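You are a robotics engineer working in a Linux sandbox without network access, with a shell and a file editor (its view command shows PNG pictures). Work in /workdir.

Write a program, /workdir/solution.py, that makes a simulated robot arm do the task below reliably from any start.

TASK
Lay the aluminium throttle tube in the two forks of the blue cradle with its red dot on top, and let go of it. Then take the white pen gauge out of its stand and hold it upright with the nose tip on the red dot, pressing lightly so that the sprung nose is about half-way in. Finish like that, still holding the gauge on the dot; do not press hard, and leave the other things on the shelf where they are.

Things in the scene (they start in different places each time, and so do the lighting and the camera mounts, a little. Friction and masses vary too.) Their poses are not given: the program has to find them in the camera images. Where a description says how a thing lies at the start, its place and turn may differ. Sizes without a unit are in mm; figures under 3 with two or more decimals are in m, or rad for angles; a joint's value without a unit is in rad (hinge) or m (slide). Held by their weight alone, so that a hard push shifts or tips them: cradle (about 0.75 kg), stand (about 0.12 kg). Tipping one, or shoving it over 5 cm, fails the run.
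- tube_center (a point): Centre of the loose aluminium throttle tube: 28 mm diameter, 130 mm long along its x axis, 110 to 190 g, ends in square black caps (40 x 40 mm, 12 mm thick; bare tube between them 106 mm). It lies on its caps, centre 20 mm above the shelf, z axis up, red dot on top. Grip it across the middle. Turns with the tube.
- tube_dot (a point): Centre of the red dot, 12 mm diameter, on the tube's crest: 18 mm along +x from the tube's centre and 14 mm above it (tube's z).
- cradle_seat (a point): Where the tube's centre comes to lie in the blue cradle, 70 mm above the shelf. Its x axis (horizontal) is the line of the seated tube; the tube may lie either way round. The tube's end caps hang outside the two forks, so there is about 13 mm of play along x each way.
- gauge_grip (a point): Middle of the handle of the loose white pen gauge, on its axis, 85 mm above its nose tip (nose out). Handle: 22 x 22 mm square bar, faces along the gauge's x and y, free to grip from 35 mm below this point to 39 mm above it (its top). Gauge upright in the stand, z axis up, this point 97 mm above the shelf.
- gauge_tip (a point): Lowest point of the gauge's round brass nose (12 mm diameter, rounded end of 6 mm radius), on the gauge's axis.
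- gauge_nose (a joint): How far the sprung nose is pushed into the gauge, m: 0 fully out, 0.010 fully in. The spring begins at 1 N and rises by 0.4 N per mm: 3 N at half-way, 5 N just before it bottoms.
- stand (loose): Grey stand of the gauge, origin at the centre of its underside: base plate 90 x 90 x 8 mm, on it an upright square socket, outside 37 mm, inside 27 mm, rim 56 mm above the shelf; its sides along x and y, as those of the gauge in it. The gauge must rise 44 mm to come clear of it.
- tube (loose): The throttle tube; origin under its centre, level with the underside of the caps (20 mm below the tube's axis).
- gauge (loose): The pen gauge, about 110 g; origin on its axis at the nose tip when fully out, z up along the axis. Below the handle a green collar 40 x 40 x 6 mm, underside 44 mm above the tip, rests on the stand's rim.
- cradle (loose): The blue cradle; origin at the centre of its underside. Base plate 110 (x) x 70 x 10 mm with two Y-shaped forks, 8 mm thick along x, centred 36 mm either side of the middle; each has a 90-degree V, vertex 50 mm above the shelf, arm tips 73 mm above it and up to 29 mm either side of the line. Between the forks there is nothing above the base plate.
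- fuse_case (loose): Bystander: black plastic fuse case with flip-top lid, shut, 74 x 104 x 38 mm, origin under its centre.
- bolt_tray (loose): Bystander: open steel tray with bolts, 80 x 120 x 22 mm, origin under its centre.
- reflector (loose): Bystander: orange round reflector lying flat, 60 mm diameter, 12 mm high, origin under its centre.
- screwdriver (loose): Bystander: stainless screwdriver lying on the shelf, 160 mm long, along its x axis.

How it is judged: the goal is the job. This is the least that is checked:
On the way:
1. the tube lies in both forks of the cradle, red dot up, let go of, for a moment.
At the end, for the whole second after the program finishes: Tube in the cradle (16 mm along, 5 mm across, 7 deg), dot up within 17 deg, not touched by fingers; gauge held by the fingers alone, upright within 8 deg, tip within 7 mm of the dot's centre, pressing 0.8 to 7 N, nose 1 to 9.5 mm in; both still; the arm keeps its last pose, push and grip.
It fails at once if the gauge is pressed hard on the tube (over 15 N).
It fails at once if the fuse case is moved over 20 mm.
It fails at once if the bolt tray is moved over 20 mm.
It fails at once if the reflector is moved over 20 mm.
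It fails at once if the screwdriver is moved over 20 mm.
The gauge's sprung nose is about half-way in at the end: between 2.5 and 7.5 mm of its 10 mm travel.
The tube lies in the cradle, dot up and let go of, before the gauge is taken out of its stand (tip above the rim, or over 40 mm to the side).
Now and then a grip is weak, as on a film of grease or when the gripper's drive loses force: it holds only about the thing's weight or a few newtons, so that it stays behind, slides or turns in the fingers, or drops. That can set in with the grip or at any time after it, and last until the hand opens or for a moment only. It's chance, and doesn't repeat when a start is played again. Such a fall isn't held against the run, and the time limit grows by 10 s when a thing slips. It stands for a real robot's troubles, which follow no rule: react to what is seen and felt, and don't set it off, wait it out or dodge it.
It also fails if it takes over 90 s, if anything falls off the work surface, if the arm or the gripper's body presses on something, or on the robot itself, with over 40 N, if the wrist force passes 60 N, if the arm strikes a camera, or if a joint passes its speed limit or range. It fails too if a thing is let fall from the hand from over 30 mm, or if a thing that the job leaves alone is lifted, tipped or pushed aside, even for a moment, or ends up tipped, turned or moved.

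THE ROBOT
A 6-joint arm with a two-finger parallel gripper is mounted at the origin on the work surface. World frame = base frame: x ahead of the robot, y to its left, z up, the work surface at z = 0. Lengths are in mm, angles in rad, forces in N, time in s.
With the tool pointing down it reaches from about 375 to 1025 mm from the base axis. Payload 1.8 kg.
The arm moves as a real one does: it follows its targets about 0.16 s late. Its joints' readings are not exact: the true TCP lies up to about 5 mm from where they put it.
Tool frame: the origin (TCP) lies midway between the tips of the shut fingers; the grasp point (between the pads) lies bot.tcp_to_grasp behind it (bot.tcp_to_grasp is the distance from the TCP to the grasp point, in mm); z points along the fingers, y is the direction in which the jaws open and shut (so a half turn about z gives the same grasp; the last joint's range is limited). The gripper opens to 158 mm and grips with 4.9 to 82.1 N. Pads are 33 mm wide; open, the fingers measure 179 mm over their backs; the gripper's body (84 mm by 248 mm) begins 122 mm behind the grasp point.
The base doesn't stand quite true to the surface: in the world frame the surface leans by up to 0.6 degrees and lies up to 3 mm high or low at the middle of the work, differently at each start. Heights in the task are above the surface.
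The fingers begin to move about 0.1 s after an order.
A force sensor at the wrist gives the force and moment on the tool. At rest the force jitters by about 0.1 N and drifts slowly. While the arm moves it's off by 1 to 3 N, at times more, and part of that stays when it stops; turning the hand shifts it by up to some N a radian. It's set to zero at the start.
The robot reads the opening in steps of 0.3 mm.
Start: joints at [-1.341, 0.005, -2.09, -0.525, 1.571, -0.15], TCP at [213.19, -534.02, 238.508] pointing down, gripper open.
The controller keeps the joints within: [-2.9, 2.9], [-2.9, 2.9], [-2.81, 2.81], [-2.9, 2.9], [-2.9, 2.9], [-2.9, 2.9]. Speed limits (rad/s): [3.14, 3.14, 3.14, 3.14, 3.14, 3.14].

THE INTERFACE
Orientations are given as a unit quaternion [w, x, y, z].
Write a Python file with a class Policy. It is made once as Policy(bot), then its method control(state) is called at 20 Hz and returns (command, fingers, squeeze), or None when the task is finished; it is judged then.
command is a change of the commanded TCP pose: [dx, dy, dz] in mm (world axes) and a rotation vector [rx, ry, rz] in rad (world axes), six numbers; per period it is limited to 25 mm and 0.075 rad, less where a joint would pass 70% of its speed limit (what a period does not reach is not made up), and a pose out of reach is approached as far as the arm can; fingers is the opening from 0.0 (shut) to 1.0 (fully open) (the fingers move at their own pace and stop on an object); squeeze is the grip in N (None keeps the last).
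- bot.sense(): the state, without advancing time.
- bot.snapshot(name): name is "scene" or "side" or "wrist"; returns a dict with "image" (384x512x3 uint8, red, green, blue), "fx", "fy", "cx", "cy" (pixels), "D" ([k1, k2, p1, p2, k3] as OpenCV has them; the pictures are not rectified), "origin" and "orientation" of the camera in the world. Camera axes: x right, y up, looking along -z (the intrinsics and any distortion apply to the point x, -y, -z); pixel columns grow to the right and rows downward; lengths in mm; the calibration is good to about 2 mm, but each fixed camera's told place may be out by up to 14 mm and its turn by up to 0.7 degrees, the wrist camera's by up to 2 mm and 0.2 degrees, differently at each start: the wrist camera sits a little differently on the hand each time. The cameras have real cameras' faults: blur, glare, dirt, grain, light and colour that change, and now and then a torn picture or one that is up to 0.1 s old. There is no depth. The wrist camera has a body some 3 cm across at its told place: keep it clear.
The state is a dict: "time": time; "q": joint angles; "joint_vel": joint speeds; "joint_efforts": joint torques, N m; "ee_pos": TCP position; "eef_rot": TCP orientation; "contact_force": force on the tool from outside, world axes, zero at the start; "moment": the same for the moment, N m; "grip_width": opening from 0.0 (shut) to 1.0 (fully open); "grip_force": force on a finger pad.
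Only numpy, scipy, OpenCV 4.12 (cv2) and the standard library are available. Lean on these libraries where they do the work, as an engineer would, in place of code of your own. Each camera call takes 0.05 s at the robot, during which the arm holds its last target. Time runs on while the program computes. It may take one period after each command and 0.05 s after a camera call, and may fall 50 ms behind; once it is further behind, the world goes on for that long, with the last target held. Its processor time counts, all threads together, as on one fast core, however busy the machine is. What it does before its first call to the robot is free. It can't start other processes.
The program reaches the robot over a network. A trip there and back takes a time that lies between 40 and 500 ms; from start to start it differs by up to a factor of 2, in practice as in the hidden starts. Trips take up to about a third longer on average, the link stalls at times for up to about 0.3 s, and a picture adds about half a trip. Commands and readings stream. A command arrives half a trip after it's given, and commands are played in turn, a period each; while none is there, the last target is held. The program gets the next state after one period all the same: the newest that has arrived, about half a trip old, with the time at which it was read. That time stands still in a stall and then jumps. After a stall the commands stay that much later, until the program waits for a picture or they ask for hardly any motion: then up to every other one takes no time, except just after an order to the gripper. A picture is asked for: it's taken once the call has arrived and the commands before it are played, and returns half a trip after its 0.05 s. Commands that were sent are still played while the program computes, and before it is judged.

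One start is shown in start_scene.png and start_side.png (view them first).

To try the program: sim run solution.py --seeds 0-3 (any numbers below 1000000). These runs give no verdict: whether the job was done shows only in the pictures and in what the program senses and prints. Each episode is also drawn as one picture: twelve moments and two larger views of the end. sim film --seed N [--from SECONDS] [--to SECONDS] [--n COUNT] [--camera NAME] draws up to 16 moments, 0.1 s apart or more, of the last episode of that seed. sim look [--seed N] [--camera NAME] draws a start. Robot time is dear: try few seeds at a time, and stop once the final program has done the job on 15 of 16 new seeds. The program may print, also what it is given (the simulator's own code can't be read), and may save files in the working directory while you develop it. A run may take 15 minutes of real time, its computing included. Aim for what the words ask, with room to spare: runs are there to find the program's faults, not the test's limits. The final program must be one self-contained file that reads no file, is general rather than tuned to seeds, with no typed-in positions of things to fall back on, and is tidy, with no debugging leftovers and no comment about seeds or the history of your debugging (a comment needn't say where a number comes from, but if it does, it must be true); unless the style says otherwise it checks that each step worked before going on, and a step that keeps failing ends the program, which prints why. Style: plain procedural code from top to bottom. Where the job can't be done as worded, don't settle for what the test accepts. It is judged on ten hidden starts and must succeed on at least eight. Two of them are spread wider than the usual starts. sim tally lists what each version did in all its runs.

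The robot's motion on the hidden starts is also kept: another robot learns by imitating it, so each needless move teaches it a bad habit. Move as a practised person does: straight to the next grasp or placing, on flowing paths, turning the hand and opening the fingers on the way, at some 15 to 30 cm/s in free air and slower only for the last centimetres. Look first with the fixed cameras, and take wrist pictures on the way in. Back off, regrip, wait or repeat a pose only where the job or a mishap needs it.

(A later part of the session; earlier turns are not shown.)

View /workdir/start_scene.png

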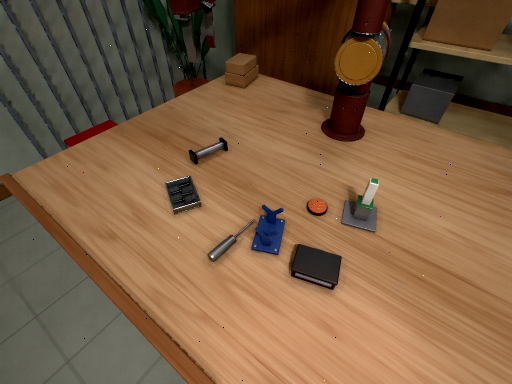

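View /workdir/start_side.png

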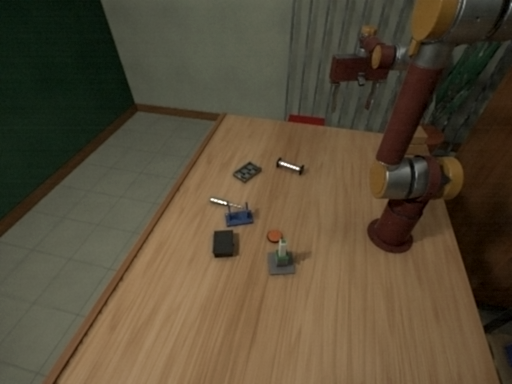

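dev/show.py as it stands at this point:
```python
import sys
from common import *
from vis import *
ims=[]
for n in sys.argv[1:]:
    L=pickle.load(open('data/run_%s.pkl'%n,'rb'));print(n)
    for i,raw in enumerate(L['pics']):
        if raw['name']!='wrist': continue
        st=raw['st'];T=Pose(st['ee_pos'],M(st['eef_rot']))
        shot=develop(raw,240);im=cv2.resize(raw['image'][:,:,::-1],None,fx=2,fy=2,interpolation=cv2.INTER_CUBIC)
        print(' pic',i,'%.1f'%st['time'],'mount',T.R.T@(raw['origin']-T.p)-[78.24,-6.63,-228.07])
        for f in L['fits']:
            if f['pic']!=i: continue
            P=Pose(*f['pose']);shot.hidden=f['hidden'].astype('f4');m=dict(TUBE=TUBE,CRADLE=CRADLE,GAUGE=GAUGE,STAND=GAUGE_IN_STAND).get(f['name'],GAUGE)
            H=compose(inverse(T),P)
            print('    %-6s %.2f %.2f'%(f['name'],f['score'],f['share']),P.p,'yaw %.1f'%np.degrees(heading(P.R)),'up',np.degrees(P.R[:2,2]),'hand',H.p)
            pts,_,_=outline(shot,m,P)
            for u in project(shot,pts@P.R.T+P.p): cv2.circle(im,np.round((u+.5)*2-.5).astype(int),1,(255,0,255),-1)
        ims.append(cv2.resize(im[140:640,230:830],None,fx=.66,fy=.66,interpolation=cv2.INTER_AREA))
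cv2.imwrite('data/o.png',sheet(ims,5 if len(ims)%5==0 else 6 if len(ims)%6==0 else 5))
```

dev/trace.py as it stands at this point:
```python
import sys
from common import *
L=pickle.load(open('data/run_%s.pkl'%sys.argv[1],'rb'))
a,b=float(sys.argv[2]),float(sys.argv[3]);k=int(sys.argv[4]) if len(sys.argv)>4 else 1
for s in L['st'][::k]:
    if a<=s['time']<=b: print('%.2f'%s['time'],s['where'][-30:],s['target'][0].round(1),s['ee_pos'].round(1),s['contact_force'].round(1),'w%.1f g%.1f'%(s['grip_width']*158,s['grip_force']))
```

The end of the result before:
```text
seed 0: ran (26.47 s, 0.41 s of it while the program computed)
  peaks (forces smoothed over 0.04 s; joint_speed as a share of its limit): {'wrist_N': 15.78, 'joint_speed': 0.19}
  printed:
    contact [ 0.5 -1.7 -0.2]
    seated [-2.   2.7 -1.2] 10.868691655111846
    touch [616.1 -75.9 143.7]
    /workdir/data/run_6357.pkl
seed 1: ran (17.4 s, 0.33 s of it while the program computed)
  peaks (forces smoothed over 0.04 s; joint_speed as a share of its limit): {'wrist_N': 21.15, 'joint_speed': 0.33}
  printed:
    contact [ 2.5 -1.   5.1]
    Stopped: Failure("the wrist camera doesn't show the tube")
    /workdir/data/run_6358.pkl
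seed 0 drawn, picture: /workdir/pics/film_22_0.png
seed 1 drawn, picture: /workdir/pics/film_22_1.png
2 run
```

```bash
cd /workdir; python3 dev/show.py 6357 6358; python3 dev/trace.py 6357 0 30 2; python3 dev/trace.py 6358 9 14 2
```

View /workdir/data/o.png

View /workdir/pics/film_22_0.png

```text
6357
 pic 2 3.8 mount [ 0.08  0.41 -1.16]
    TUBE   0.79 0.86 [ 435.31 -235.26   20.5 ] yaw 115.7 up [ 0. -0.] hand [ -4.91  -7.27 100.22]
 pic 3 7.9 mount [-1.14  0.58  0.37]
    TUBE   0.68 0.77 [ 547.86 -149.84  110.79] yaw 143.9 up [ 0.26 -0.13] hand [ 0.73  1.34 -9.27]
    CRADLE 0.86 0.99 [629.56 -86.47  70.64] yaw 152.5 up [ 0.03 -0.07] hand [ 29.6  -97.98  30.77]
 pic 4 13.2 mount [-1.17 -1.72  1.79]
    TUBE   0.50 0.60 [631.55 -90.64  69.41] yaw 150.5 up [-0.34  0.33] hand [ 1.86  4.49 92.12]
 pic 5 15.7 mount [ 0.35  1.29 -1.26]
    STAND  0.85 0.97 [511.31 282.81  10.47] yaw 46.8 up [ 0.34 -0.07] hand [  5.24  -5.07 164.37]
 pic 6 20.6 mount [-0.6   0.4  -0.21]
    GAUGE  0.66 1.00 [595.65 -11.55 134.56] yaw 46.9 up [ 0.22 -0.33] hand [ 1.06  1.36 62.15]
    TUBE   0.55 0.74 [628.4  -94.05  70.3 ] yaw 150.8 up [4.66 9.17] hand [ 81.36  39.24 126.37]
 pic 7 25.0 mount [-0.01 -0.02 -0.02]
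6358
 pic 2 4.0 mount [ 0.33  0.9  -0.35]
    TUBE   0.83 0.93 [ 555.95 -303.66   21.91] yaw 68.6 up [-0.   -0.05] hand [-1.21  9.44 98.5 ]
 pic 3 9.6 mount [-1.64  2.04  1.06]
    TUBE   0.67 0.96 [601.93 -45.55 112.78] yaw -162.1 up [0.3  0.14] hand [-0.22  0.5  -9.15]
    CRADLE 0.83 0.97 [607.83  48.91  68.83] yaw 25.9 up [0.16 0.04] hand [ 34.38 -87.58  34.81]
 pic 4 14.4 mount [-0.55 -0.39  1.77]
    TUBE   0.54 0.49 [614.64  48.38  73.61] yaw -157.3 up [-0.76  0.01] hand [ 0.73  1.87 91.49]
 pic 5 15.1 mount [-0.02 -0.01  0.04]
    TUBE   0.54 0.42 [614.56  48.54  73.55] yaw -157.3 up [-0.77  0.01] hand [-0.03  1.03 92.88]
 pic 6 15.9 mount [-0.01 -0.   -0.  ]
    TUBE   0.54 0.43 [614.1   50.07  73.96] yaw -155.3 up [-0.76  0.02] hand [ 0.22 -0.56 92.49]
0.00 sight_tube/move [ 211.8 -527.2  231.8] [ 211.7 -527.3  231.9] [0. 0. 0.] w158.0 g0.0
1.31 sight_tube/move [ 213.3 -525.2  231. ] [ 211.6 -527.2  231.7] [-0.2  0.2 -0.2] w158.0 g0.0
1.38 sight_tube/move [ 218.6 -517.9  228.1] [ 211.6 -527.2  231.7] [-0.1  0.3 -0.4] w158.0 g0.0
1.47 sight_tube/move [ 229.1 -503.7  222.4] [ 211.6 -527.2  231.7] [-0.1  0.3 -0.5] w158.0 g0.0
1.54 sight_tube/move [ 243.4 -484.3  214.6] [ 211.6 -527.2  231.7] [-0.   0.3 -0.4] w158.0 g0.0
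1.72 sight_tube/move [ 259.1 -463.   206. ] [ 211.6 -527.2  231.7] [ 0.1  0.4 -0.6] w141.7 g0.0
1.81 sight_tube/move [ 274.9 -441.5  197.3] [ 211.8 -527.4  232.7] [-1.3  0.  -1.3] w115.7 g0.0
1.92 sight_tube/move [ 290.7 -420.1  188.7] [ 217.7 -525.   234.4] [-0.5 -1.2  1.1] w83.5 g0.0
2.02 sight_tube/move [ 306.4 -398.6  180. ] [ 227.6 -512.2  229.3] [-1.2 -0.8 -0.1] w55.6 g0.0
2.08 sight_tube/move [ 322.2 -377.2  171.4] [ 236.6 -500.1  224.3] [-0.7 -0.3 -0.5] w50.0 g0.0
2.17 sight_tube/move [ 338.  -355.7  162.8] [ 249.  -483.5  217.7] [-0.9 -0.  -0.7] w48.3 g0.0
2.27 sight_tube/move [ 353.8 -334.3  154.1] [ 264.7 -462.4  209.4] [-0.5  0.5  0. ] w48.0 g0.0
2.39 sight_tube/move [ 369.6 -312.8  145.5] [ 284.6 -435.7  198.9] [-0.6 -0.2 -0.8] w48.0 g0.0
2.46 sight_tube/move [ 385.4 -291.4  136.8] [ 295.2 -421.4  193.2] [-0.4  0.2 -0.9] w48.0 g0.0
2.62 sight_tube/move [ 400.8 -270.4  128.4] [ 320.5 -387.5  179.8] [-0.1  0.1 -0.7] w48.0 g0.0
2.66 sight_tube/move [ 414.2 -252.3  121.1] [ 326.9 -378.6  176.4] [-0.2  0.1 -1. ] w48.0 g0.0
2.76 sight_tube/move [ 423.1 -240.2  116.2] [ 343.1 -357.8  170.2] [ 0.4  1.2 -0.8] w48.0 g0.0
2.86 sight_tube/move [ 427.1 -234.7  114. ] [ 359.2 -337.   162.5] [-0.4 -0.2 -0.2] w48.0 g0.0
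2.99 sight_tube/move [ 428.  -233.5  113.5] [ 380.2 -308.3  151. ] [-0.3 -0.7 -0.4] w48.0 g0.0
3.12 sight_tube/glance/hold [ 428.1 -233.4  113.5] [ 397.4 -283.5  140.8] [ 1.2  2.6 -1.8] w48.0 g0.0
3.22 sight_tube/glance/hold [ 428.1 -233.4  113.5] [ 408.3 -270.5  136. ] [ 0.4 -0.3  0.5] w48.0 g0.0
3.84 seat_tube/move [ 429.6 -240.5  120.3] [ 429.6 -240.5  120.6] [-0.2  0.1 -0.6] w48.0 g0.0
3.91 seat_tube/move [ 430.  -240.1  116.9] [ 429.5 -240.5  120.4] [-0.1  0.2 -0.7] w48.0 g0.0
3.98 seat_tube/move [ 430.8 -239.3  108.5] [ 429.5 -240.4  120.3] [-0.2  0.2 -0.5] w48.0 g0.0
4.13 seat_tube/move [ 432.2 -237.9   95. ] [ 429.6 -240.3  120.2] [-0.2  0.1 -0.4] w48.0 g0.0
4.18 seat_tube/move [ 433.6 -236.5   78.7] [ 429.6 -240.3  120.2] [-0.3  0.3 -0.6] w48.0 g0.0
4.28 seat_tube/move [ 434.6 -235.5   61.8] [ 429.7 -240.3  120.2] [-0.2  0.3 -0.6] w48.0 g0.0
4.41 seat_tube/move [ 435.1 -235.1   45.7] [ 430.  -240.3  119.1] [-0.5  0.6 -0.2] w48.0 g0.0
4.52 seat_tube/move [ 435.2 -235.    31.8] [ 430.6 -240.2  114.4] [-0.2  0.2  0.3] w48.0 g0.0
4.62 seat_tube/move [ 435.2 -235.    21.5] [ 431.4 -239.7  104.7] [-0.5 -0.1  0.3] w48.0 g0.0
4.67 seat_tube/move [ 435.2 -235.    15.2] [ 431.9 -239.    98.1] [-0.3 -0.2 -0.3] w48.0 g0.0
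4.76 seat_tube/move [ 435.2 -235.    12.2] [ 433.  -237.8   84.1] [-0.3 -0.2 -0.1] w48.0 g0.0
4.92 seat_tube/move [ 435.2 -235.    11.1] [ 434.4 -236.2   57.7] [ 0.1  0.4 -0.3] w48.0 g0.0
4.97 seat_tube/move [ 435.2 -235.    11. ] [ 434.6 -235.8   48.3] [-0.2 -0.1 -0.8] w48.0 g0.0
5.12 seat_tube/grip/hold [ 435.2 -235.    11. ] [ 434.5 -235.3   27.7] [-1.   0.2 -1.4] w48.0 g0.0
5.17 seat_tube/grip/hold [ 435.2 -235.    11. ] [ 434.4 -235.3   22.5] [-0.7 -0.5 -1.2] w48.0 g0.0
5.25 seat_tube/grip/hold [ 435.2 -235.    11. ] [ 434.5 -235.1   16.7] [-0.4 -0.5 -1.1] w48.0 g0.0
5.42 seat_tube/grip/hold [ 435.2 -235.    11. ] [ 435.1 -235.1   11.2] [-0.5  0.2 -0.6] w48.0 g0.0
5.54 seat_tube/grip/hold [ 435.2 -235.    11. ] [ 435.4 -235.1   10.8] [-0.3  0.1 -0.5] w43.2 g0.0
5.58 seat_tube/grip/hold [ 435.2 -235.    11. ] [ 435.4 -235.1   10.8] [-0.3  0.2 -0.4] w35.8 g0.0
5.74 seat_tube/move [ 435.2 -235.    11.5] [ 435.6 -235.    10.8] [ 0.1  0.  -0.5] w27.7 g15.0
5.83 seat_tube/move [ 435.2 -235.    14.9] [ 435.6 -235.    10.8] [-0.2  0.2  0.2] w27.7 g15.0
5.92 seat_tube/move [ 435.2 -235.    23.4] [ 435.6 -235.    10.8] [-0.3  0.4  1.2] w27.7 g15.0
6.00 seat_tube/move [ 435.2 -235.    37. ] [ 435.6 -235.    10.8] [-0.5  0.5  2. ] w27.7 g15.0
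6.12 seat_tube/move [ 435.2 -235.    53.5] [ 435.6 -235.    10.8] [-0.9  0.7  3. ] w27.7 g15.0
6.22 seat_tube/move [ 435.9 -234.4   70. ] [ 435.6 -235.    10.8] [-0.8  0.7  3.1] w27.7 g15.0
6.34 seat_tube/move [ 440.3 -231.1   83.9] [ 435.4 -234.9   10.8] [ 0.8 -0.4 -0.9] w27.7 g15.0
6.43 seat_tube/move [ 451.4 -222.6   93. ] [ 432.9 -232.9   12.7] [-1.3  0.8 -4. ] w27.7 g15.0
6.51 seat_tube/move [ 469.3 -209.1   97.4] [ 432.6 -232.9   19.4] [-1.2 -0.3 -2.9] w27.7 g15.0
6.62 seat_tube/move [ 490.9 -192.7   99.2] [ 430.8 -231.2   33.6] [-1.1  0.7 -2.6] w27.7 g15.0
6.72 seat_tube/move [ 512.6 -176.2  100.4] [ 430.6 -230.6   47.6] [-0.3  0.1 -1.9] w27.7 g15.0
6.83 seat_tube/move [ 530.9 -162.3  101.5] [ 433.1 -230.1   66.7] [-0.8 -0.7 -1.4] w27.7 g15.0
6.93 seat_tube/move [ 542.8 -153.3  102.2] [ 439.  -225.9   79.7] [-1.7 -0.5 -0.8] w27.7 g15.0
6.97 seat_tube/move [ 547.9 -149.5  102.4] [ 443.3 -222.9   83.9] [-1.7 -0.5 -0.7] w27.7 g15.0
7.14 seat_tube/move [ 548.9 -148.7  102.5] [ 470.2 -202.9   94.6] [-2.8  0.2 -0.3] w27.7 g15.0
7.24 seat_tube/glance/hold [ 548.9 -148.7  102.5] [ 491.9 -187.8   98. ] [-0.9  0.1 -2.3] w27.7 g15.0
7.32 seat_tube/glance/hold [ 548.9 -148.7  102.5] [ 507.1 -175.4   98.6] [-0.1  1.3 -1.9] w27.7 g15.0
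8.07 seat_tube [ 549.6 -148.1  102.5] [ 548.4 -148.4  101.7] [-1.3  0.3 -2. ] w27.7 g15.0
8.12 seat_tube [ 553.9 -144.7  102.2] [ 548.5 -148.4  101.7] [-1.3  0.3 -2. ] w27.7 g15.0
8.27 seat_tube [ 564.9 -136.   101.5] [ 548.7 -148.3  101.8] [-1.3  0.2 -1.9] w27.7 g15.0
8.38 seat_tube [ 582.4 -122.2  100.3] [ 548.8 -148.2  101.8] [-1.4  0.1 -2. ] w27.7 g15.0
8.46 seat_tube [ 602.1 -106.7   98.6] [ 548.8 -148.2  101.8] [-1.5  0.2 -1.8] w27.7 g15.0
8.56 seat_tube [617.7 -94.3  95.6] [ 549.4 -147.8  101.7] [-1.9 -0.2 -1.8] w27.7 g15.0
8.67 seat_tube [626.4 -87.5  90.8] [ 553.2 -145.   101.5] [-2.6 -1.  -2.4] w27.7 g15.0
8.78 seat_tube [629.2 -85.2  84.5] [ 563.7 -137.   100.9] [-1.7 -0.9 -1.9] w27.7 g15.0
8.88 seat_tube [629.6 -85.   77.8] [ 579.9 -124.4   99.9] [-2.2 -0.4 -2.7] w27.7 g15.0
8.96 seat_tube [629.6 -85.   71.9] [ 595.5 -112.1   98.6] [-1.6 -0.5 -1.9] w27.7 g15.0
9.01 seat_tube [629.6 -85.   67.8] [ 604.4 -104.9   97.4] [-0.8  0.4 -1.1] w27.7 g15.0
9.16 seat_tube [629.6 -85.   65.7] [622.5 -89.2  91.2] [ 0.1  1.  -1.1] w27.7 g15.0
9.28 seat_tube [629.6 -85.   64.7] [625.3 -84.2  82.4] [-1.4  0.7 -2.2] w27.7 g15.0
9.38 seat_tube [629.6 -85.   64. ] [627.7 -84.1  77. ] [-1.5  0.2 -2.1] w27.7 g15.0
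9.45 seat_tube [629.6 -85.   63.3] [629.4 -84.6  73.7] [-1.6 -0.  -1.8] w27.7 g15.0
9.56 seat_tube [629.6 -85.   62.6] [631.  -85.   69.8] [-1.5  0.  -2.3] w27.7 g15.0
9.64 seat_tube [629.6 -85.   61.9] [631.8 -85.3  68. ] [-0.9 -0.4 -1.7] w27.7 g15.0
9.74 seat_tube [629.6 -85.   61.2] [631.  -85.2  65.8] [-1.6 -0.  -2.2] w27.7 g15.0
9.84 seat_tube [629.6 -85.   60.5] [630.3 -85.   64.5] [-1.5 -0.1 -1.8] w27.7 g15.0
9.91 seat_tube [629.6 -85.   59.8] [630.3 -85.   64.1] [-1.7 -0.1 -1.6] w27.7 g15.0
10.05 seat_tube [629.6 -85.   59.1] [629.9 -85.   62.8] [-2.   0.3 -1.7] w27.7 g15.0
10.18 seat_tube [629.6 -85.   58.4] [629.9 -85.6  62.1] [-2.1 -0.7 -0.4] w27.7 g15.0
10.26 seat_tube [629.6 -85.   57.7] [630.  -86.1  61.7] [-2.8 -1.4  0.6] w27.7 g15.0
10.37 seat_tube/hold [629.6 -85.   57.3] [630.  -86.6  61.2] [-3.4 -2.4  2.3] w27.7 g15.0
10.47 seat_tube/hold [629.6 -85.   57.3] [630.1 -87.1  60.7] [-4.4 -2.6  5.1] w27.7 g15.0
10.57 seat_tube/hold [629.6 -85.   57.3] [630.8 -86.5  60.6] [-4.3 -2.4  6.9] w27.7 g15.0
10.66 seat_tube/hold [629.6 -85.   57.3] [631.3 -86.3  60.5] [-5.9 -2.  10.5] w27.7 g15.0
10.77 seat_tube/hold [629.6 -85.   57.3] [632.  -86.1  60.5] [-7.1 -1.2 13.1] w27.7 g15.0
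10.88 seat_tube/hold [629.6 -85.   57.3] [632.6 -86.1  60.5] [-7.3 -0.8 14.7] w27.7 g15.0
10.97 seat_tube/hold [629.6 -85.   57.3] [632.7 -86.   60.5] [-7.3 -0.9 14.7] w27.7 g15.0
11.07 seat_tube/hold [629.6 -85.   57.3] [632.7 -86.   60.5] [-7.4 -0.8 14.6] w27.7 g15.0
11.15 seat_tube/hold [629.6 -85.   57.3] [632.7 -86.   60.5] [-7.4 -0.8 14.6] w27.7 g15.0
11.25 seat_tube/hold [629.6 -85.   57.3] [632.7 -86.   60.5] [-7.4 -0.9 14.6] w27.7 g15.0
11.35 seat_tube/release/hold [629.6 -85.   57.3] [632.7 -86.   60.5] [-7.4 -0.8 14.6] w27.7 g15.0
11.47 seat_tube/release/hold [629.6 -85.   57.3] [632.7 -86.   60.5] [-7.5 -0.8 14.6] w27.7 g15.0
11.57 sight_tube/move [629.6 -85.   57.5] [632.7 -86.   60.5] [-7.5 -0.8 14.7] w27.7 g15.0
11.65 sight_tube/move [629.6 -85.   60.1] [632.7 -86.   60.5] [-7.4 -0.7 14.7] w27.7 g15.0
11.73 sight_tube/move [629.7 -85.   69.6] [632.7 -86.   60.5] [-7.4 -0.8 14.6] w27.7 g15.0
11.82 sight_tube/move [629.9 -85.2  88.1] [631.6 -83.5  58.2] [-0.9  0.3 -0.4] w36.1 g0.0
11.97 sight_tube/move [630.4 -85.6 113. ] [630.  -83.4  56.6] [-1.1 -0.6 -0. ] w47.4 g0.0
12.05 sight_tube/move [631.2 -86.3 136.9] [629.6 -82.7  56.1] [-1.7  0.5 -1. ] w48.0 g0.0
12.15 sight_tube/move [632.  -86.9 153.5] [628.8 -83.   56.3] [ 0.1 -0.4 -0.9] w48.0 g0.0
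12.27 sight_tube/move [632.5 -87.4 161.3] [624.1 -81.4  63.3] [-2.8  0.8 -3.3] w48.0 g0.0
12.37 sight_tube/move [632.7 -87.5 163.2] [625.8 -82.1  82.4] [-1.5  0.2 -1.7] w48.0 g0.0
12.47 sight_tube/glance/hold [632.7 -87.5 163.3] [627.6 -82.4 106.5] [-2.1  1.1 -0.2] w48.0 g0.0
12.57 sight_tube/glance/hold [632.7 -87.5 163.3] [630.  -83.  132.1] [-1.4  0.8  0.8] w48.0 g0.0
13.23 take_gauge/move [631.9 -85.  161.6] [632.3 -86.2 161.8] [-1.6  0.  -0.4] w48.0 g0.0
13.32 take_gauge/move [630.1 -79.7 161.7] [632.4 -86.7 162.1] [-1.8 -0.3 -0.4] w48.0 g0.0
13.43 take_gauge/move [625.5 -66.5 162.2] [632.5 -87.  162.3] [-2.1  0.1 -0.3] w48.0 g0.0
13.52 take_gauge/move [618.1 -45.3 162.8] [632.5 -87.1 162.4] [-2.   0.2 -0.3] w48.0 g0.0
13.62 take_gauge/move [609.2 -19.8 163.7] [632.6 -87.1 162.5] [-1.9  0.1 -0.5] w48.0 g0.0
13.72 take_gauge/move [600.    6.7 164.5] [632.6 -87.1 162.9] [-1.7  0.1 -0.7] w48.0 g0.0
13.83 take_gauge/move [590.7  33.1 165.4] [633.1 -87.2 165.2] [-1.4 -1.4  0. ] w48.0 g0.0
13.93 take_gauge/move [581.5  59.5 166.2] [630.4 -81.1 165.4] [-1.3 -2.6  0.2] w48.0 g0.0
14.02 take_gauge/move [572.3  85.9 167.1] [623.2 -65.2 163.5] [-1.9 -1.1 -0.7] w48.0 g0.0
14.12 take_gauge/move [563.1 112.4 167.9] [614.9 -42.5 163.5] [-1.3 -0.5 -0.3] w48.0 g0.0
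14.13 take_gauge/move [553.9 138.8 168.8] [613.6 -38.4 163.7] [-1.7 -0.4 -0.6] w48.0 g0.0
14.23 take_gauge/move [544.7 165.2 169.7] [605.3 -12.7 165.1] [-1.8 -0.1 -0.5] w48.0 g0.0
14.36 take_gauge/move [535.5 191.7 170.5] [594.   20.3 166.3] [-1.6 -0.3 -0.4] w48.0 g0.0
14.51 take_gauge/move [526.3 218.1 171.4] [580.3  59.9 167.8] [-1.4 -0.   0.5] w48.0 g0.0
14.60 take_gauge/move [517.3 243.6 172.2] [572.   84.1 168.7] [-1.5  0.3 -0.3] w48.0 g0.0
14.71 take_gauge/move [510.  264.8 172.9] [562.3 112.7 169.8] [-1.8 -0.  -0.2] w48.0 g0.0
14.81 take_gauge/move [505.4 278.  173.3] [553.5 139.1 170.9] [-1.3  0.6  0.5] w48.0 g0.0
14.91 take_gauge/move [503.6 283.2 173.5] [544.9 165.6 172.2] [-2.1 -0.7 -1. ] w48.0 g0.0
15.01 take_gauge/move [503.3 284.  173.5] [536.3 192.2 173.4] [-1.5 -0.4 -0.4] w48.0 g0.0
15.13 take_gauge/glance/hold [503.3 284.  173.5] [523.3 224.5 173.2] [-2.7  0.6 -0.9] w48.0 g0.0
15.23 take_gauge/move [503.8 281.9 174.7] [513.9 248.  174.5] [-1.5  1.4 -1.2] w48.0 g0.0
15.88 take_gauge/move [504.4 282.  173.3] [503.8 282.2 174.6] [-1.1  0.3 -0.4] w48.0 g0.0
15.94 take_gauge/move [506.1 282.2 167.8] [503.8 282.3 174.5] [-1.2  0.4 -0.4] w48.0 g0.0
16.08 take_gauge/move [508.5 282.5 157.1] [503.8 282.5 174.5] [-1.2  0.3 -0.4] w48.0 g0.0
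16.19 take_gauge/move [510.4 282.7 142.1] [503.7 282.6 174.5] [-1.1  0.4 -0.4] w48.0 g0.0
16.27 take_gauge/move [511.2 282.8 125.4] [503.7 282.7 174.5] [-1.3  0.3 -0.2] w48.0 g0.0
16.32 take_gauge/move [511.3 282.8 109. ] [503.7 282.7 174.2] [-1.5  0.2  0.2] w48.0 g0.0
16.48 take_gauge/move [511.3 282.8  94.7] [504.3 283.  168.6] [-1.9  0.  -0.7] w48.0 g0.0
16.58 take_gauge/move [511.3 282.8  83.8] [509.8 285.  162.9] [-1.1  0.3  0.9] w48.0 g0.0
16.66 take_gauge/move [511.3 282.8  76.9] [512.  285.9 154.1] [-1.   0.4  1.1] w48.0 g0.0
16.73 take_gauge/move [511.3 282.8  73.4] [511.7 285.6 142. ] [-1.   0.7 -1. ] w48.0 g0.0
16.87 take_gauge/move [511.3 282.8  72.2] [513.4 286.3 123.7] [-0.3 -0.1  0.7] w48.0 g0.0
16.97 take_gauge/move [511.3 282.8  72. ] [512.8 286.2 107.5] [-1.6  0.1 -0.6] w48.0 g0.0
17.08 take_gauge/grip/hold [511.3 282.8  72. ] [512.6 285.9  91.7] [-1.  -0.3 -0.1] w48.0 g0.0
17.18 take_gauge/grip/hold [511.3 282.8  72. ] [512.4 285.9  82.1] [-1.2  0.6 -1. ] w48.0 g0.0
17.28 take_gauge/grip/hold [511.3 282.8  72. ] [511.6 285.7  76.2] [-1.1  0.4 -0.9] w48.0 g0.0
17.34 take_gauge/grip/hold [511.3 282.8  72. ] [511.3 285.6  74.2] [-1.2 -0.  -1. ] w48.0 g0.0
17.49 take_gauge/grip/hold [511.3 282.8  72. ] [511.1 285.6  72.7] [-1.2  0.1 -0.7] w43.2 g0.0
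17.59 press_dot/move [511.3 282.8  72.1] [511.4 284.8  72.5] [-1.3  0.2 -0.4] w22.0 g15.0
17.69 press_dot/move [511.3 282.8  73.7] [511.5 284.7  72.5] [-1.8  0.6  0.3] w22.0 g15.0
17.79 press_dot/move [511.3 282.8  79.4] [511.7 284.4  72.5] [-1.4  0.8  0.5] w22.0 g11.9
17.83 press_dot/move [511.3 282.8  90.7] [511.8 284.2  72.4] [-1.1  1.   0.2] w22.0 g7.6
17.98 press_dot/move [511.3 282.8 106.1] [511.6 283.8  72. ] [-0.9  0.8  0.2] w22.0 g6.9
18.07 press_dot/move [511.3 282.8 123. ] [511.6 283.7  72. ] [-0.7  0.8  0.3] w22.0 g6.9
18.18 press_dot/move [511.3 282.8 140. ] [511.6 283.7  72. ] [-0.7  0.7  0.2] w22.0 g6.9
18.28 press_dot/move [511.3 282.8 156.9] [509.6 282.6  72.6] [-0.2  0.2 -2.1] w22.0 g6.9
18.36 press_dot/move [511.7 281.4 173.1] [507.2 282.1  77. ] [-1.4  0.6 -2.1] w22.0 g15.0
18.49 press_dot/move [513.6 275.  186. ] [507.8 282.1  94.9] [-1.   0.3 -1.6] w22.0 g15.0
18.57 press_dot/move [517.8 260.2 193.7] [508.5 282.4 108.7] [-1.4  0.5 -1.1] w22.0 g15.0
18.68 press_dot/move [524.3 237.8 196.6] [508.8 282.5 125.3] [-1.2  0.1 -0.9] w22.0 g15.0
18.79 press_dot/move [531.9 211.6 197. ] [508.6 282.1 140.9] [-0.9 -0.3 -1.8] w22.0 g15.0
18.88 press_dot/move [539.6 184.7 197. ] [507.7 282.4 154.4] [-1.4  1.6 -1.8] w22.0 g15.0
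18.97 press_dot/move [547.4 157.8 197. ] [509.4 280.7 168.2] [-1.2  1.2 -1.1] w22.0 g15.0
19.06 press_dot/move [555.2 130.9 197. ] [511.3 275.2 180.4] [-1.7  1.6 -0.5] w22.0 g15.0
19.13 press_dot/move [562.9 104.  197. ] [514.2 265.7 187.3] [-2.1  1.2 -0.9] w22.0 g15.0
19.28 press_dot/move [570.7  77.1 197. ] [525.6 235.1 195.5] [-2.3  1.1 -2. ] w22.0 g15.0
19.39 press_dot/move [578.4  50.3 197. ] [535.8 207.5 198.5] [-0.9  0.4 -1.1] w22.0 g15.0
19.46 press_dot/move [585.7  24.9 197. ] [540.3 189.6 197.9] [-1.8  0.6 -1.7] w22.0 g15.0
19.56 press_dot/move [591.5   5.  197. ] [547.8 162.6 197.7] [-0.7 -0.1 -1.8] w22.0 g15.0
19.69 press_dot/move [594.9  -6.7 197. ] [557.3 126.5 197.7] [-1.2 -0.1 -2.2] w22.0 g15.0
19.79 press_dot/move [596.1 -10.8 197. ] [563.2  99.6 197.7] [-2.3  0.2 -1.8] w22.0 g15.0
19.82 press_dot/move [596.2 -11.4 197. ] [565.   93.1 197.8] [-1.8  0.1 -1.1] w22.0 g15.0
19.90 press_dot/glance/hold [596.2 -11.4 197. ] [571.2  70.5 197.9] [-2.1 -0.4 -1.3] w22.0 g15.0
20.07 press_dot/move [595.9 -10.  196.7] [583.5  28.  198. ] [-0.5 -0.6 -2.2] w22.0 g15.0
20.70 press_dot/move [596.6 -12.4 196. ] [596.   -9.9 196.7] [-0.8  0.4 -1.6] w22.0 g15.0
20.78 press_dot/move [599.3 -21.2 193.6] [596.1  -9.9 196.7] [-0.9  0.4 -1.5] w22.0 g15.0
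20.85 press_dot/move [604.4 -37.6 189. ] [596.1  -9.9 196.7] [-0.9  0.3 -1.4] w22.0 g15.0
21.03 press_dot/move [610.1 -56.2 182.6] [596.1 -10.4 196.7] [-1.   0.3 -1.4] w22.0 g15.0
21.11 press_dot/move [614.1 -69.4 175.6] [596.2 -10.5 196.7] [-1.   0.4 -1.3] w22.0 g15.0
21.20 press_dot/move [615.8 -74.9 168.7] [596.3 -10.9 196.6] [-1.2  0.7 -1. ] w22.0 g15.0
21.28 press_dot/move [616.1 -75.9 162.4] [596.6 -12.8 195.8] [-1.3  2.  -0.9] w22.0 g15.0
21.42 press_dot/move [616.1 -75.9 157.7] [598.9 -24.1 191.3] [-1.7  2.3 -1.2] w22.0 g15.0
21.51 press_dot/move [616.1 -75.9 154.8] [604.4 -39.5 187.5] [-1.5  1.  -1.6] w22.0 g15.0
21.63 press_dot/move [616.1 -75.9 153.2] [611.2 -61.1 179.7] [-0.6 -0.5 -1.6] w22.0 g15.0
21.73 press_dot/move [616.1 -75.9 151.9] [614.  -71.7 172.4] [-0.6 -0.4 -1.5] w22.0 g15.0
21.83 press_dot/move [616.1 -75.9 150.7] [616.6 -75.9 166.9] [-0.8  0.1 -1.8] w22.0 g15.0
21.87 press_dot/move [616.1 -75.9 149.5] [617.9 -76.6 166. ] [-0.9 -0.2 -1.1] w22.0 g15.0
22.02 press_dot/move [616.1 -75.9 148.3] [618.6 -76.8 159.5] [-0.9  0.7 -1.8] w22.0 g15.0
22.13 press_dot/move [616.1 -75.9 147.1] [617.  -76.6 155. ] [-1.2  0.2 -2. ] w22.0 g15.0
22.15 press_dot/move [616.1 -75.9 145.9] [617.  -76.6 154.7] [-1.1  0.4 -1.9] w22.0 g15.0
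22.15 press_dot/move [616.1 -75.9 144.7] [617.  -76.6 154.7] [-1.1  0.4 -1.9] w22.0 g15.0
22.43 press_dot/move [616.1 -75.9 143.5] [616.8 -76.5 150.9] [-0.9  0.6 -1.3] w22.0 g15.0
22.52 press_dot/move [616.1 -75.9 142.4] [616.6 -76.5 149.6] [-0.9  0.5 -1.5] w22.0 g15.0
22.63 press_dot/move [616.1 -75.9 141.2] [616.6 -76.4 148.9] [-1.1  0.2 -1.4] w22.0 g15.0
22.72 press_dot/move [616.1 -75.9 140.4] [616.8 -76.5 148.3] [-0.9  0.1 -1.4] w22.0 g15.0
22.79 press_dot/move [616.1 -75.9 139.9] [616.6 -76.5 147.3] [-0.9  0.5 -1.5] w22.0 g15.0
22.93 press_dot/move [616.1 -75.9 139.8] [616.4 -76.6 145.4] [-1.2  0.6 -1.3] w22.0 g15.0
23.01 press_dot/move [616.1 -75.9 139.7] [616.5 -76.5 144.6] [-1.3  0.3 -1.1] w22.0 g15.0
23.13 press_dot/hold [616.1 -75.9 139.7] [616.6 -76.6 143.2] [-1.3  0.3 -0.2] w22.0 g15.0
23.23 press_dot/hold [616.1 -75.9 139.7] [617.  -76.7 142.5] [-1.5  0.5  0.4] w22.0 g15.0
23.33 press_dot/hold [616.1 -75.9 139.7] [617.  -76.7 141.5] [-1.1  0.5  0.5] w22.0 g15.0
23.43 press_dot/hold [616.1 -75.9 139.7] [616.9 -76.7 140.8] [-1.1  0.4  0.8] w22.0 g15.0
23.48 press_dot/hold [616.1 -75.9 139.7] [616.9 -76.7 140.5] [-1.   0.5  0.9] w22.0 g15.0
23.58 press_dot/hold [616.1 -75.9 139.7] [616.9 -76.7 140.3] [-0.7  0.3  0.9] w22.0 g15.0
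23.69 press_dot/hold [616.1 -75.9 139.7] [616.9 -76.7 140.2] [-0.8  0.1  1.1] w22.0 g15.0
23.81 press_dot/hold [616.1 -75.9 139.7] [616.8 -76.7 140.1] [-0.6  0.2  1.2] w22.0 g15.0
23.93 press_dot/hold [616.1 -75.9 139.7] [616.7 -76.6 140. ] [-0.5  0.2  1. ] w22.0 g15.0
24.03 press_dot/hold [616.1 -75.9 139.7] [616.7 -76.6 139.9] [-0.6  0.   0.9] w22.0 g15.0
24.06 press_dot/hold [616.1 -75.9 139.7] [616.7 -76.6 139.9] [-0.6  0.1  1. ] w22.0 g15.0
24.06 press_dot/hold [616.1 -75.9 139.7] [616.7 -76.6 139.9] [-0.6  0.1  1. ] w22.0 g15.0
24.27 press_dot/glance/hold [616.1 -75.9 139.7] [616.6 -76.6 139.9] [-0.5  0.1  1. ] w22.0 g15.0
24.43 press_dot/glance/hold [616.1 -75.9 139.7] [616.6 -76.6 139.9] [-0.5  0.1  1.1] w22.0 g15.0
9.70 seat_tube [601.3 -43.7 102.4] [602.  -44.7 103.2] [ 0.5  2.2 -1.6] w27.7 g15.0
9.80 seat_tube [601.7 -38.2 102. ] [601.9 -44.3 102.6] [-0.1  2.  -1.6] w27.7 g15.0
9.93 seat_tube [602.7 -24.2 101. ] [601.9 -44.2 102.4] [ 0.   2.1 -1.8] w27.7 g15.0
10.03 seat_tube [604.2  -2.2  99.3] [602.  -44.1 102.3] [-0.   2.  -1.9] w27.7 g15.0
10.13 seat_tube [605.9  21.4  96.8] [602.  -44.1 102.2] [-0.1  1.9 -1.8] w27.7 g15.0
10.23 seat_tube [607.1  38.7  92.9] [602.  -43.6 102.2] [ 0.1  1.3 -1.7] w27.7 g15.0
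10.32 seat_tube [607.7  47.2  87.4] [602.1 -40.3 101.9] [ 0.4  0.3 -1.4] w27.7 g15.0
10.45 seat_tube [607.9  49.4  80.8] [602.3 -32.6 101.1] [ 0.2  3.  -1.6] w27.7 g15.0
10.53 seat_tube [607.9  49.5  74.2] [603.  -28.2 100.9] [-0.1 -1.6 -2. ] w27.7 g15.0
10.63 seat_tube [607.9  49.5  68.8] [604.8  -9.3  99.9] [ 0.4  2.3 -2.1] w27.7 g15.0
10.76 seat_tube [607.9  49.5  65.3] [606.   17.2  96.6] [-0.1  3.2 -2.2] w27.7 g15.0
10.84 seat_tube [607.9  49.5  63.6] [606.   33.3  93. ] [-0.5  4.4 -1.5] w27.7 g15.0
10.95 seat_tube [607.9  49.5  62.8] [607.2  45.1  87.8] [ 0.2  3.8 -1.2] w27.7 g15.0
11.05 seat_tube [607.9  49.5  62.1] [608.9  48.9  82.5] [-0.2  2.8 -1.5] w27.7 g15.0
11.14 seat_tube [607.9  49.5  61.4] [610.8  49.3  77.7] [ 0.2  2.3 -2.1] w27.7 g15.0
11.22 seat_tube [607.9  49.5  60.7] [611.8  49.1  73.4] [ 0.5  2.1 -1.5] w27.7 g15.0
11.32 seat_tube [607.9  49.5  60. ] [610.2  49.3  67.9] [-0.   2.9 -2.3] w27.7 g15.0
11.42 seat_tube [607.9  49.5  59.3] [609.8  48.5  65.3] [ 0.4  1.1 -0.8] w27.7 g15.0
11.50 seat_tube/hold [607.9  49.5  58.9] [610.4  48.5  64.8] [-0.5  1.   2.5] w27.7 g15.0
11.60 seat_tube/hold [607.9  49.5  58.9] [610.7  48.5  64.4] [-1.8  1.4  6.2] w27.7 g15.0
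11.76 seat_tube/hold [607.9  49.5  58.9] [611.5  48.9  64.3] [-3.8  2.  10.7] w27.7 g15.0
11.86 seat_tube/hold [607.9  49.5  58.9] [612.1  49.1  64.3] [-5.5  2.3 14. ] w27.7 g15.0
11.96 seat_tube/hold [607.9  49.5  58.9] [612.7  49.4  64.2] [-6.1  2.7 16.3] w27.7 g15.0
12.06 seat_tube/hold [607.9  49.5  58.9] [613.3  49.7  64.1] [-6.8  2.7 18.5] w27.7 g15.0
12.06 seat_tube/hold [607.9  49.5  58.9] [613.3  49.7  64.1] [-6.8  2.7 18.5] w27.7 g15.0
12.15 seat_tube/hold [607.9  49.5  58.9] [613.6  49.8  64.1] [-7.5  2.7 19.5] w27.7 g15.0
12.34 seat_tube/hold [607.9  49.5  58.9] [613.6  49.8  64.1] [-7.7  2.5 19.7] w27.7 g15.0
12.43 seat_tube/hold [607.9  49.5  58.9] [613.6  49.8  64.1] [-7.7  2.5 19.8] w27.7 g15.0
12.56 seat_tube/release/hold [607.9  49.5  58.9] [613.6  49.8  64.1] [-7.7  2.5 19.7] w27.7 g15.0
12.62 seat_tube/release/hold [607.9  49.5  58.9] [613.6  49.8  64.1] [-7.7  2.6 19.8] w27.7 g15.0
12.72 sight_tube/move [607.9  49.5  59.1] [613.6  49.8  64.1] [-7.8  2.6 19.8] w27.7 g15.0
12.83 sight_tube/move [608.   49.5  61.7] [613.6  49.8  64.1] [-7.8  2.5 19.8] w27.7 g15.0
12.96 sight_tube/move [608.5  49.5  71.2] [613.6  49.8  64.1] [-7.7  2.5 19.8] w27.7 g15.0
13.04 sight_tube/move [609.5  49.4  89.7] [613.6  49.9  64. ] [0.5 2.2 5.3] w28.2 g0.7
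13.11 sight_tube/move [610.7  49.4 114.7] [610.4  49.8  60.3] [-0.3  2.5 -1.7] w39.5 g0.0
13.24 sight_tube/move [612.   49.3 139. ] [609.8  50.1  59.6] [0.7 2.5 0.6] w47.4 g0.0
13.32 sight_tube/move [612.9  49.3 156.2] [609.2  49.9  59. ] [ 0.3  2.3 -0.7] w48.0 g0.0
13.43 sight_tube/move [613.3  49.2 164.5] [607.   50.   58.9] [ 1.2  2.  -1.4] w48.0 g0.0
13.53 sight_tube/move [613.4  49.2 166.6] [602.9  50.7  65.3] [-0.7  2.7 -3.7] w48.0 g0.0
13.63 sight_tube/glance/hold [613.4  49.2 166.7] [606.1  49.9  86.3] [ 0.7  1.3 -1. ] w48.0 g0.0
13.73 sight_tube/glance/hold [613.4  49.2 166.7] [608.4  50.4 110.5] [ 0.2  2.3 -0.4] w48.0 g0.0
```

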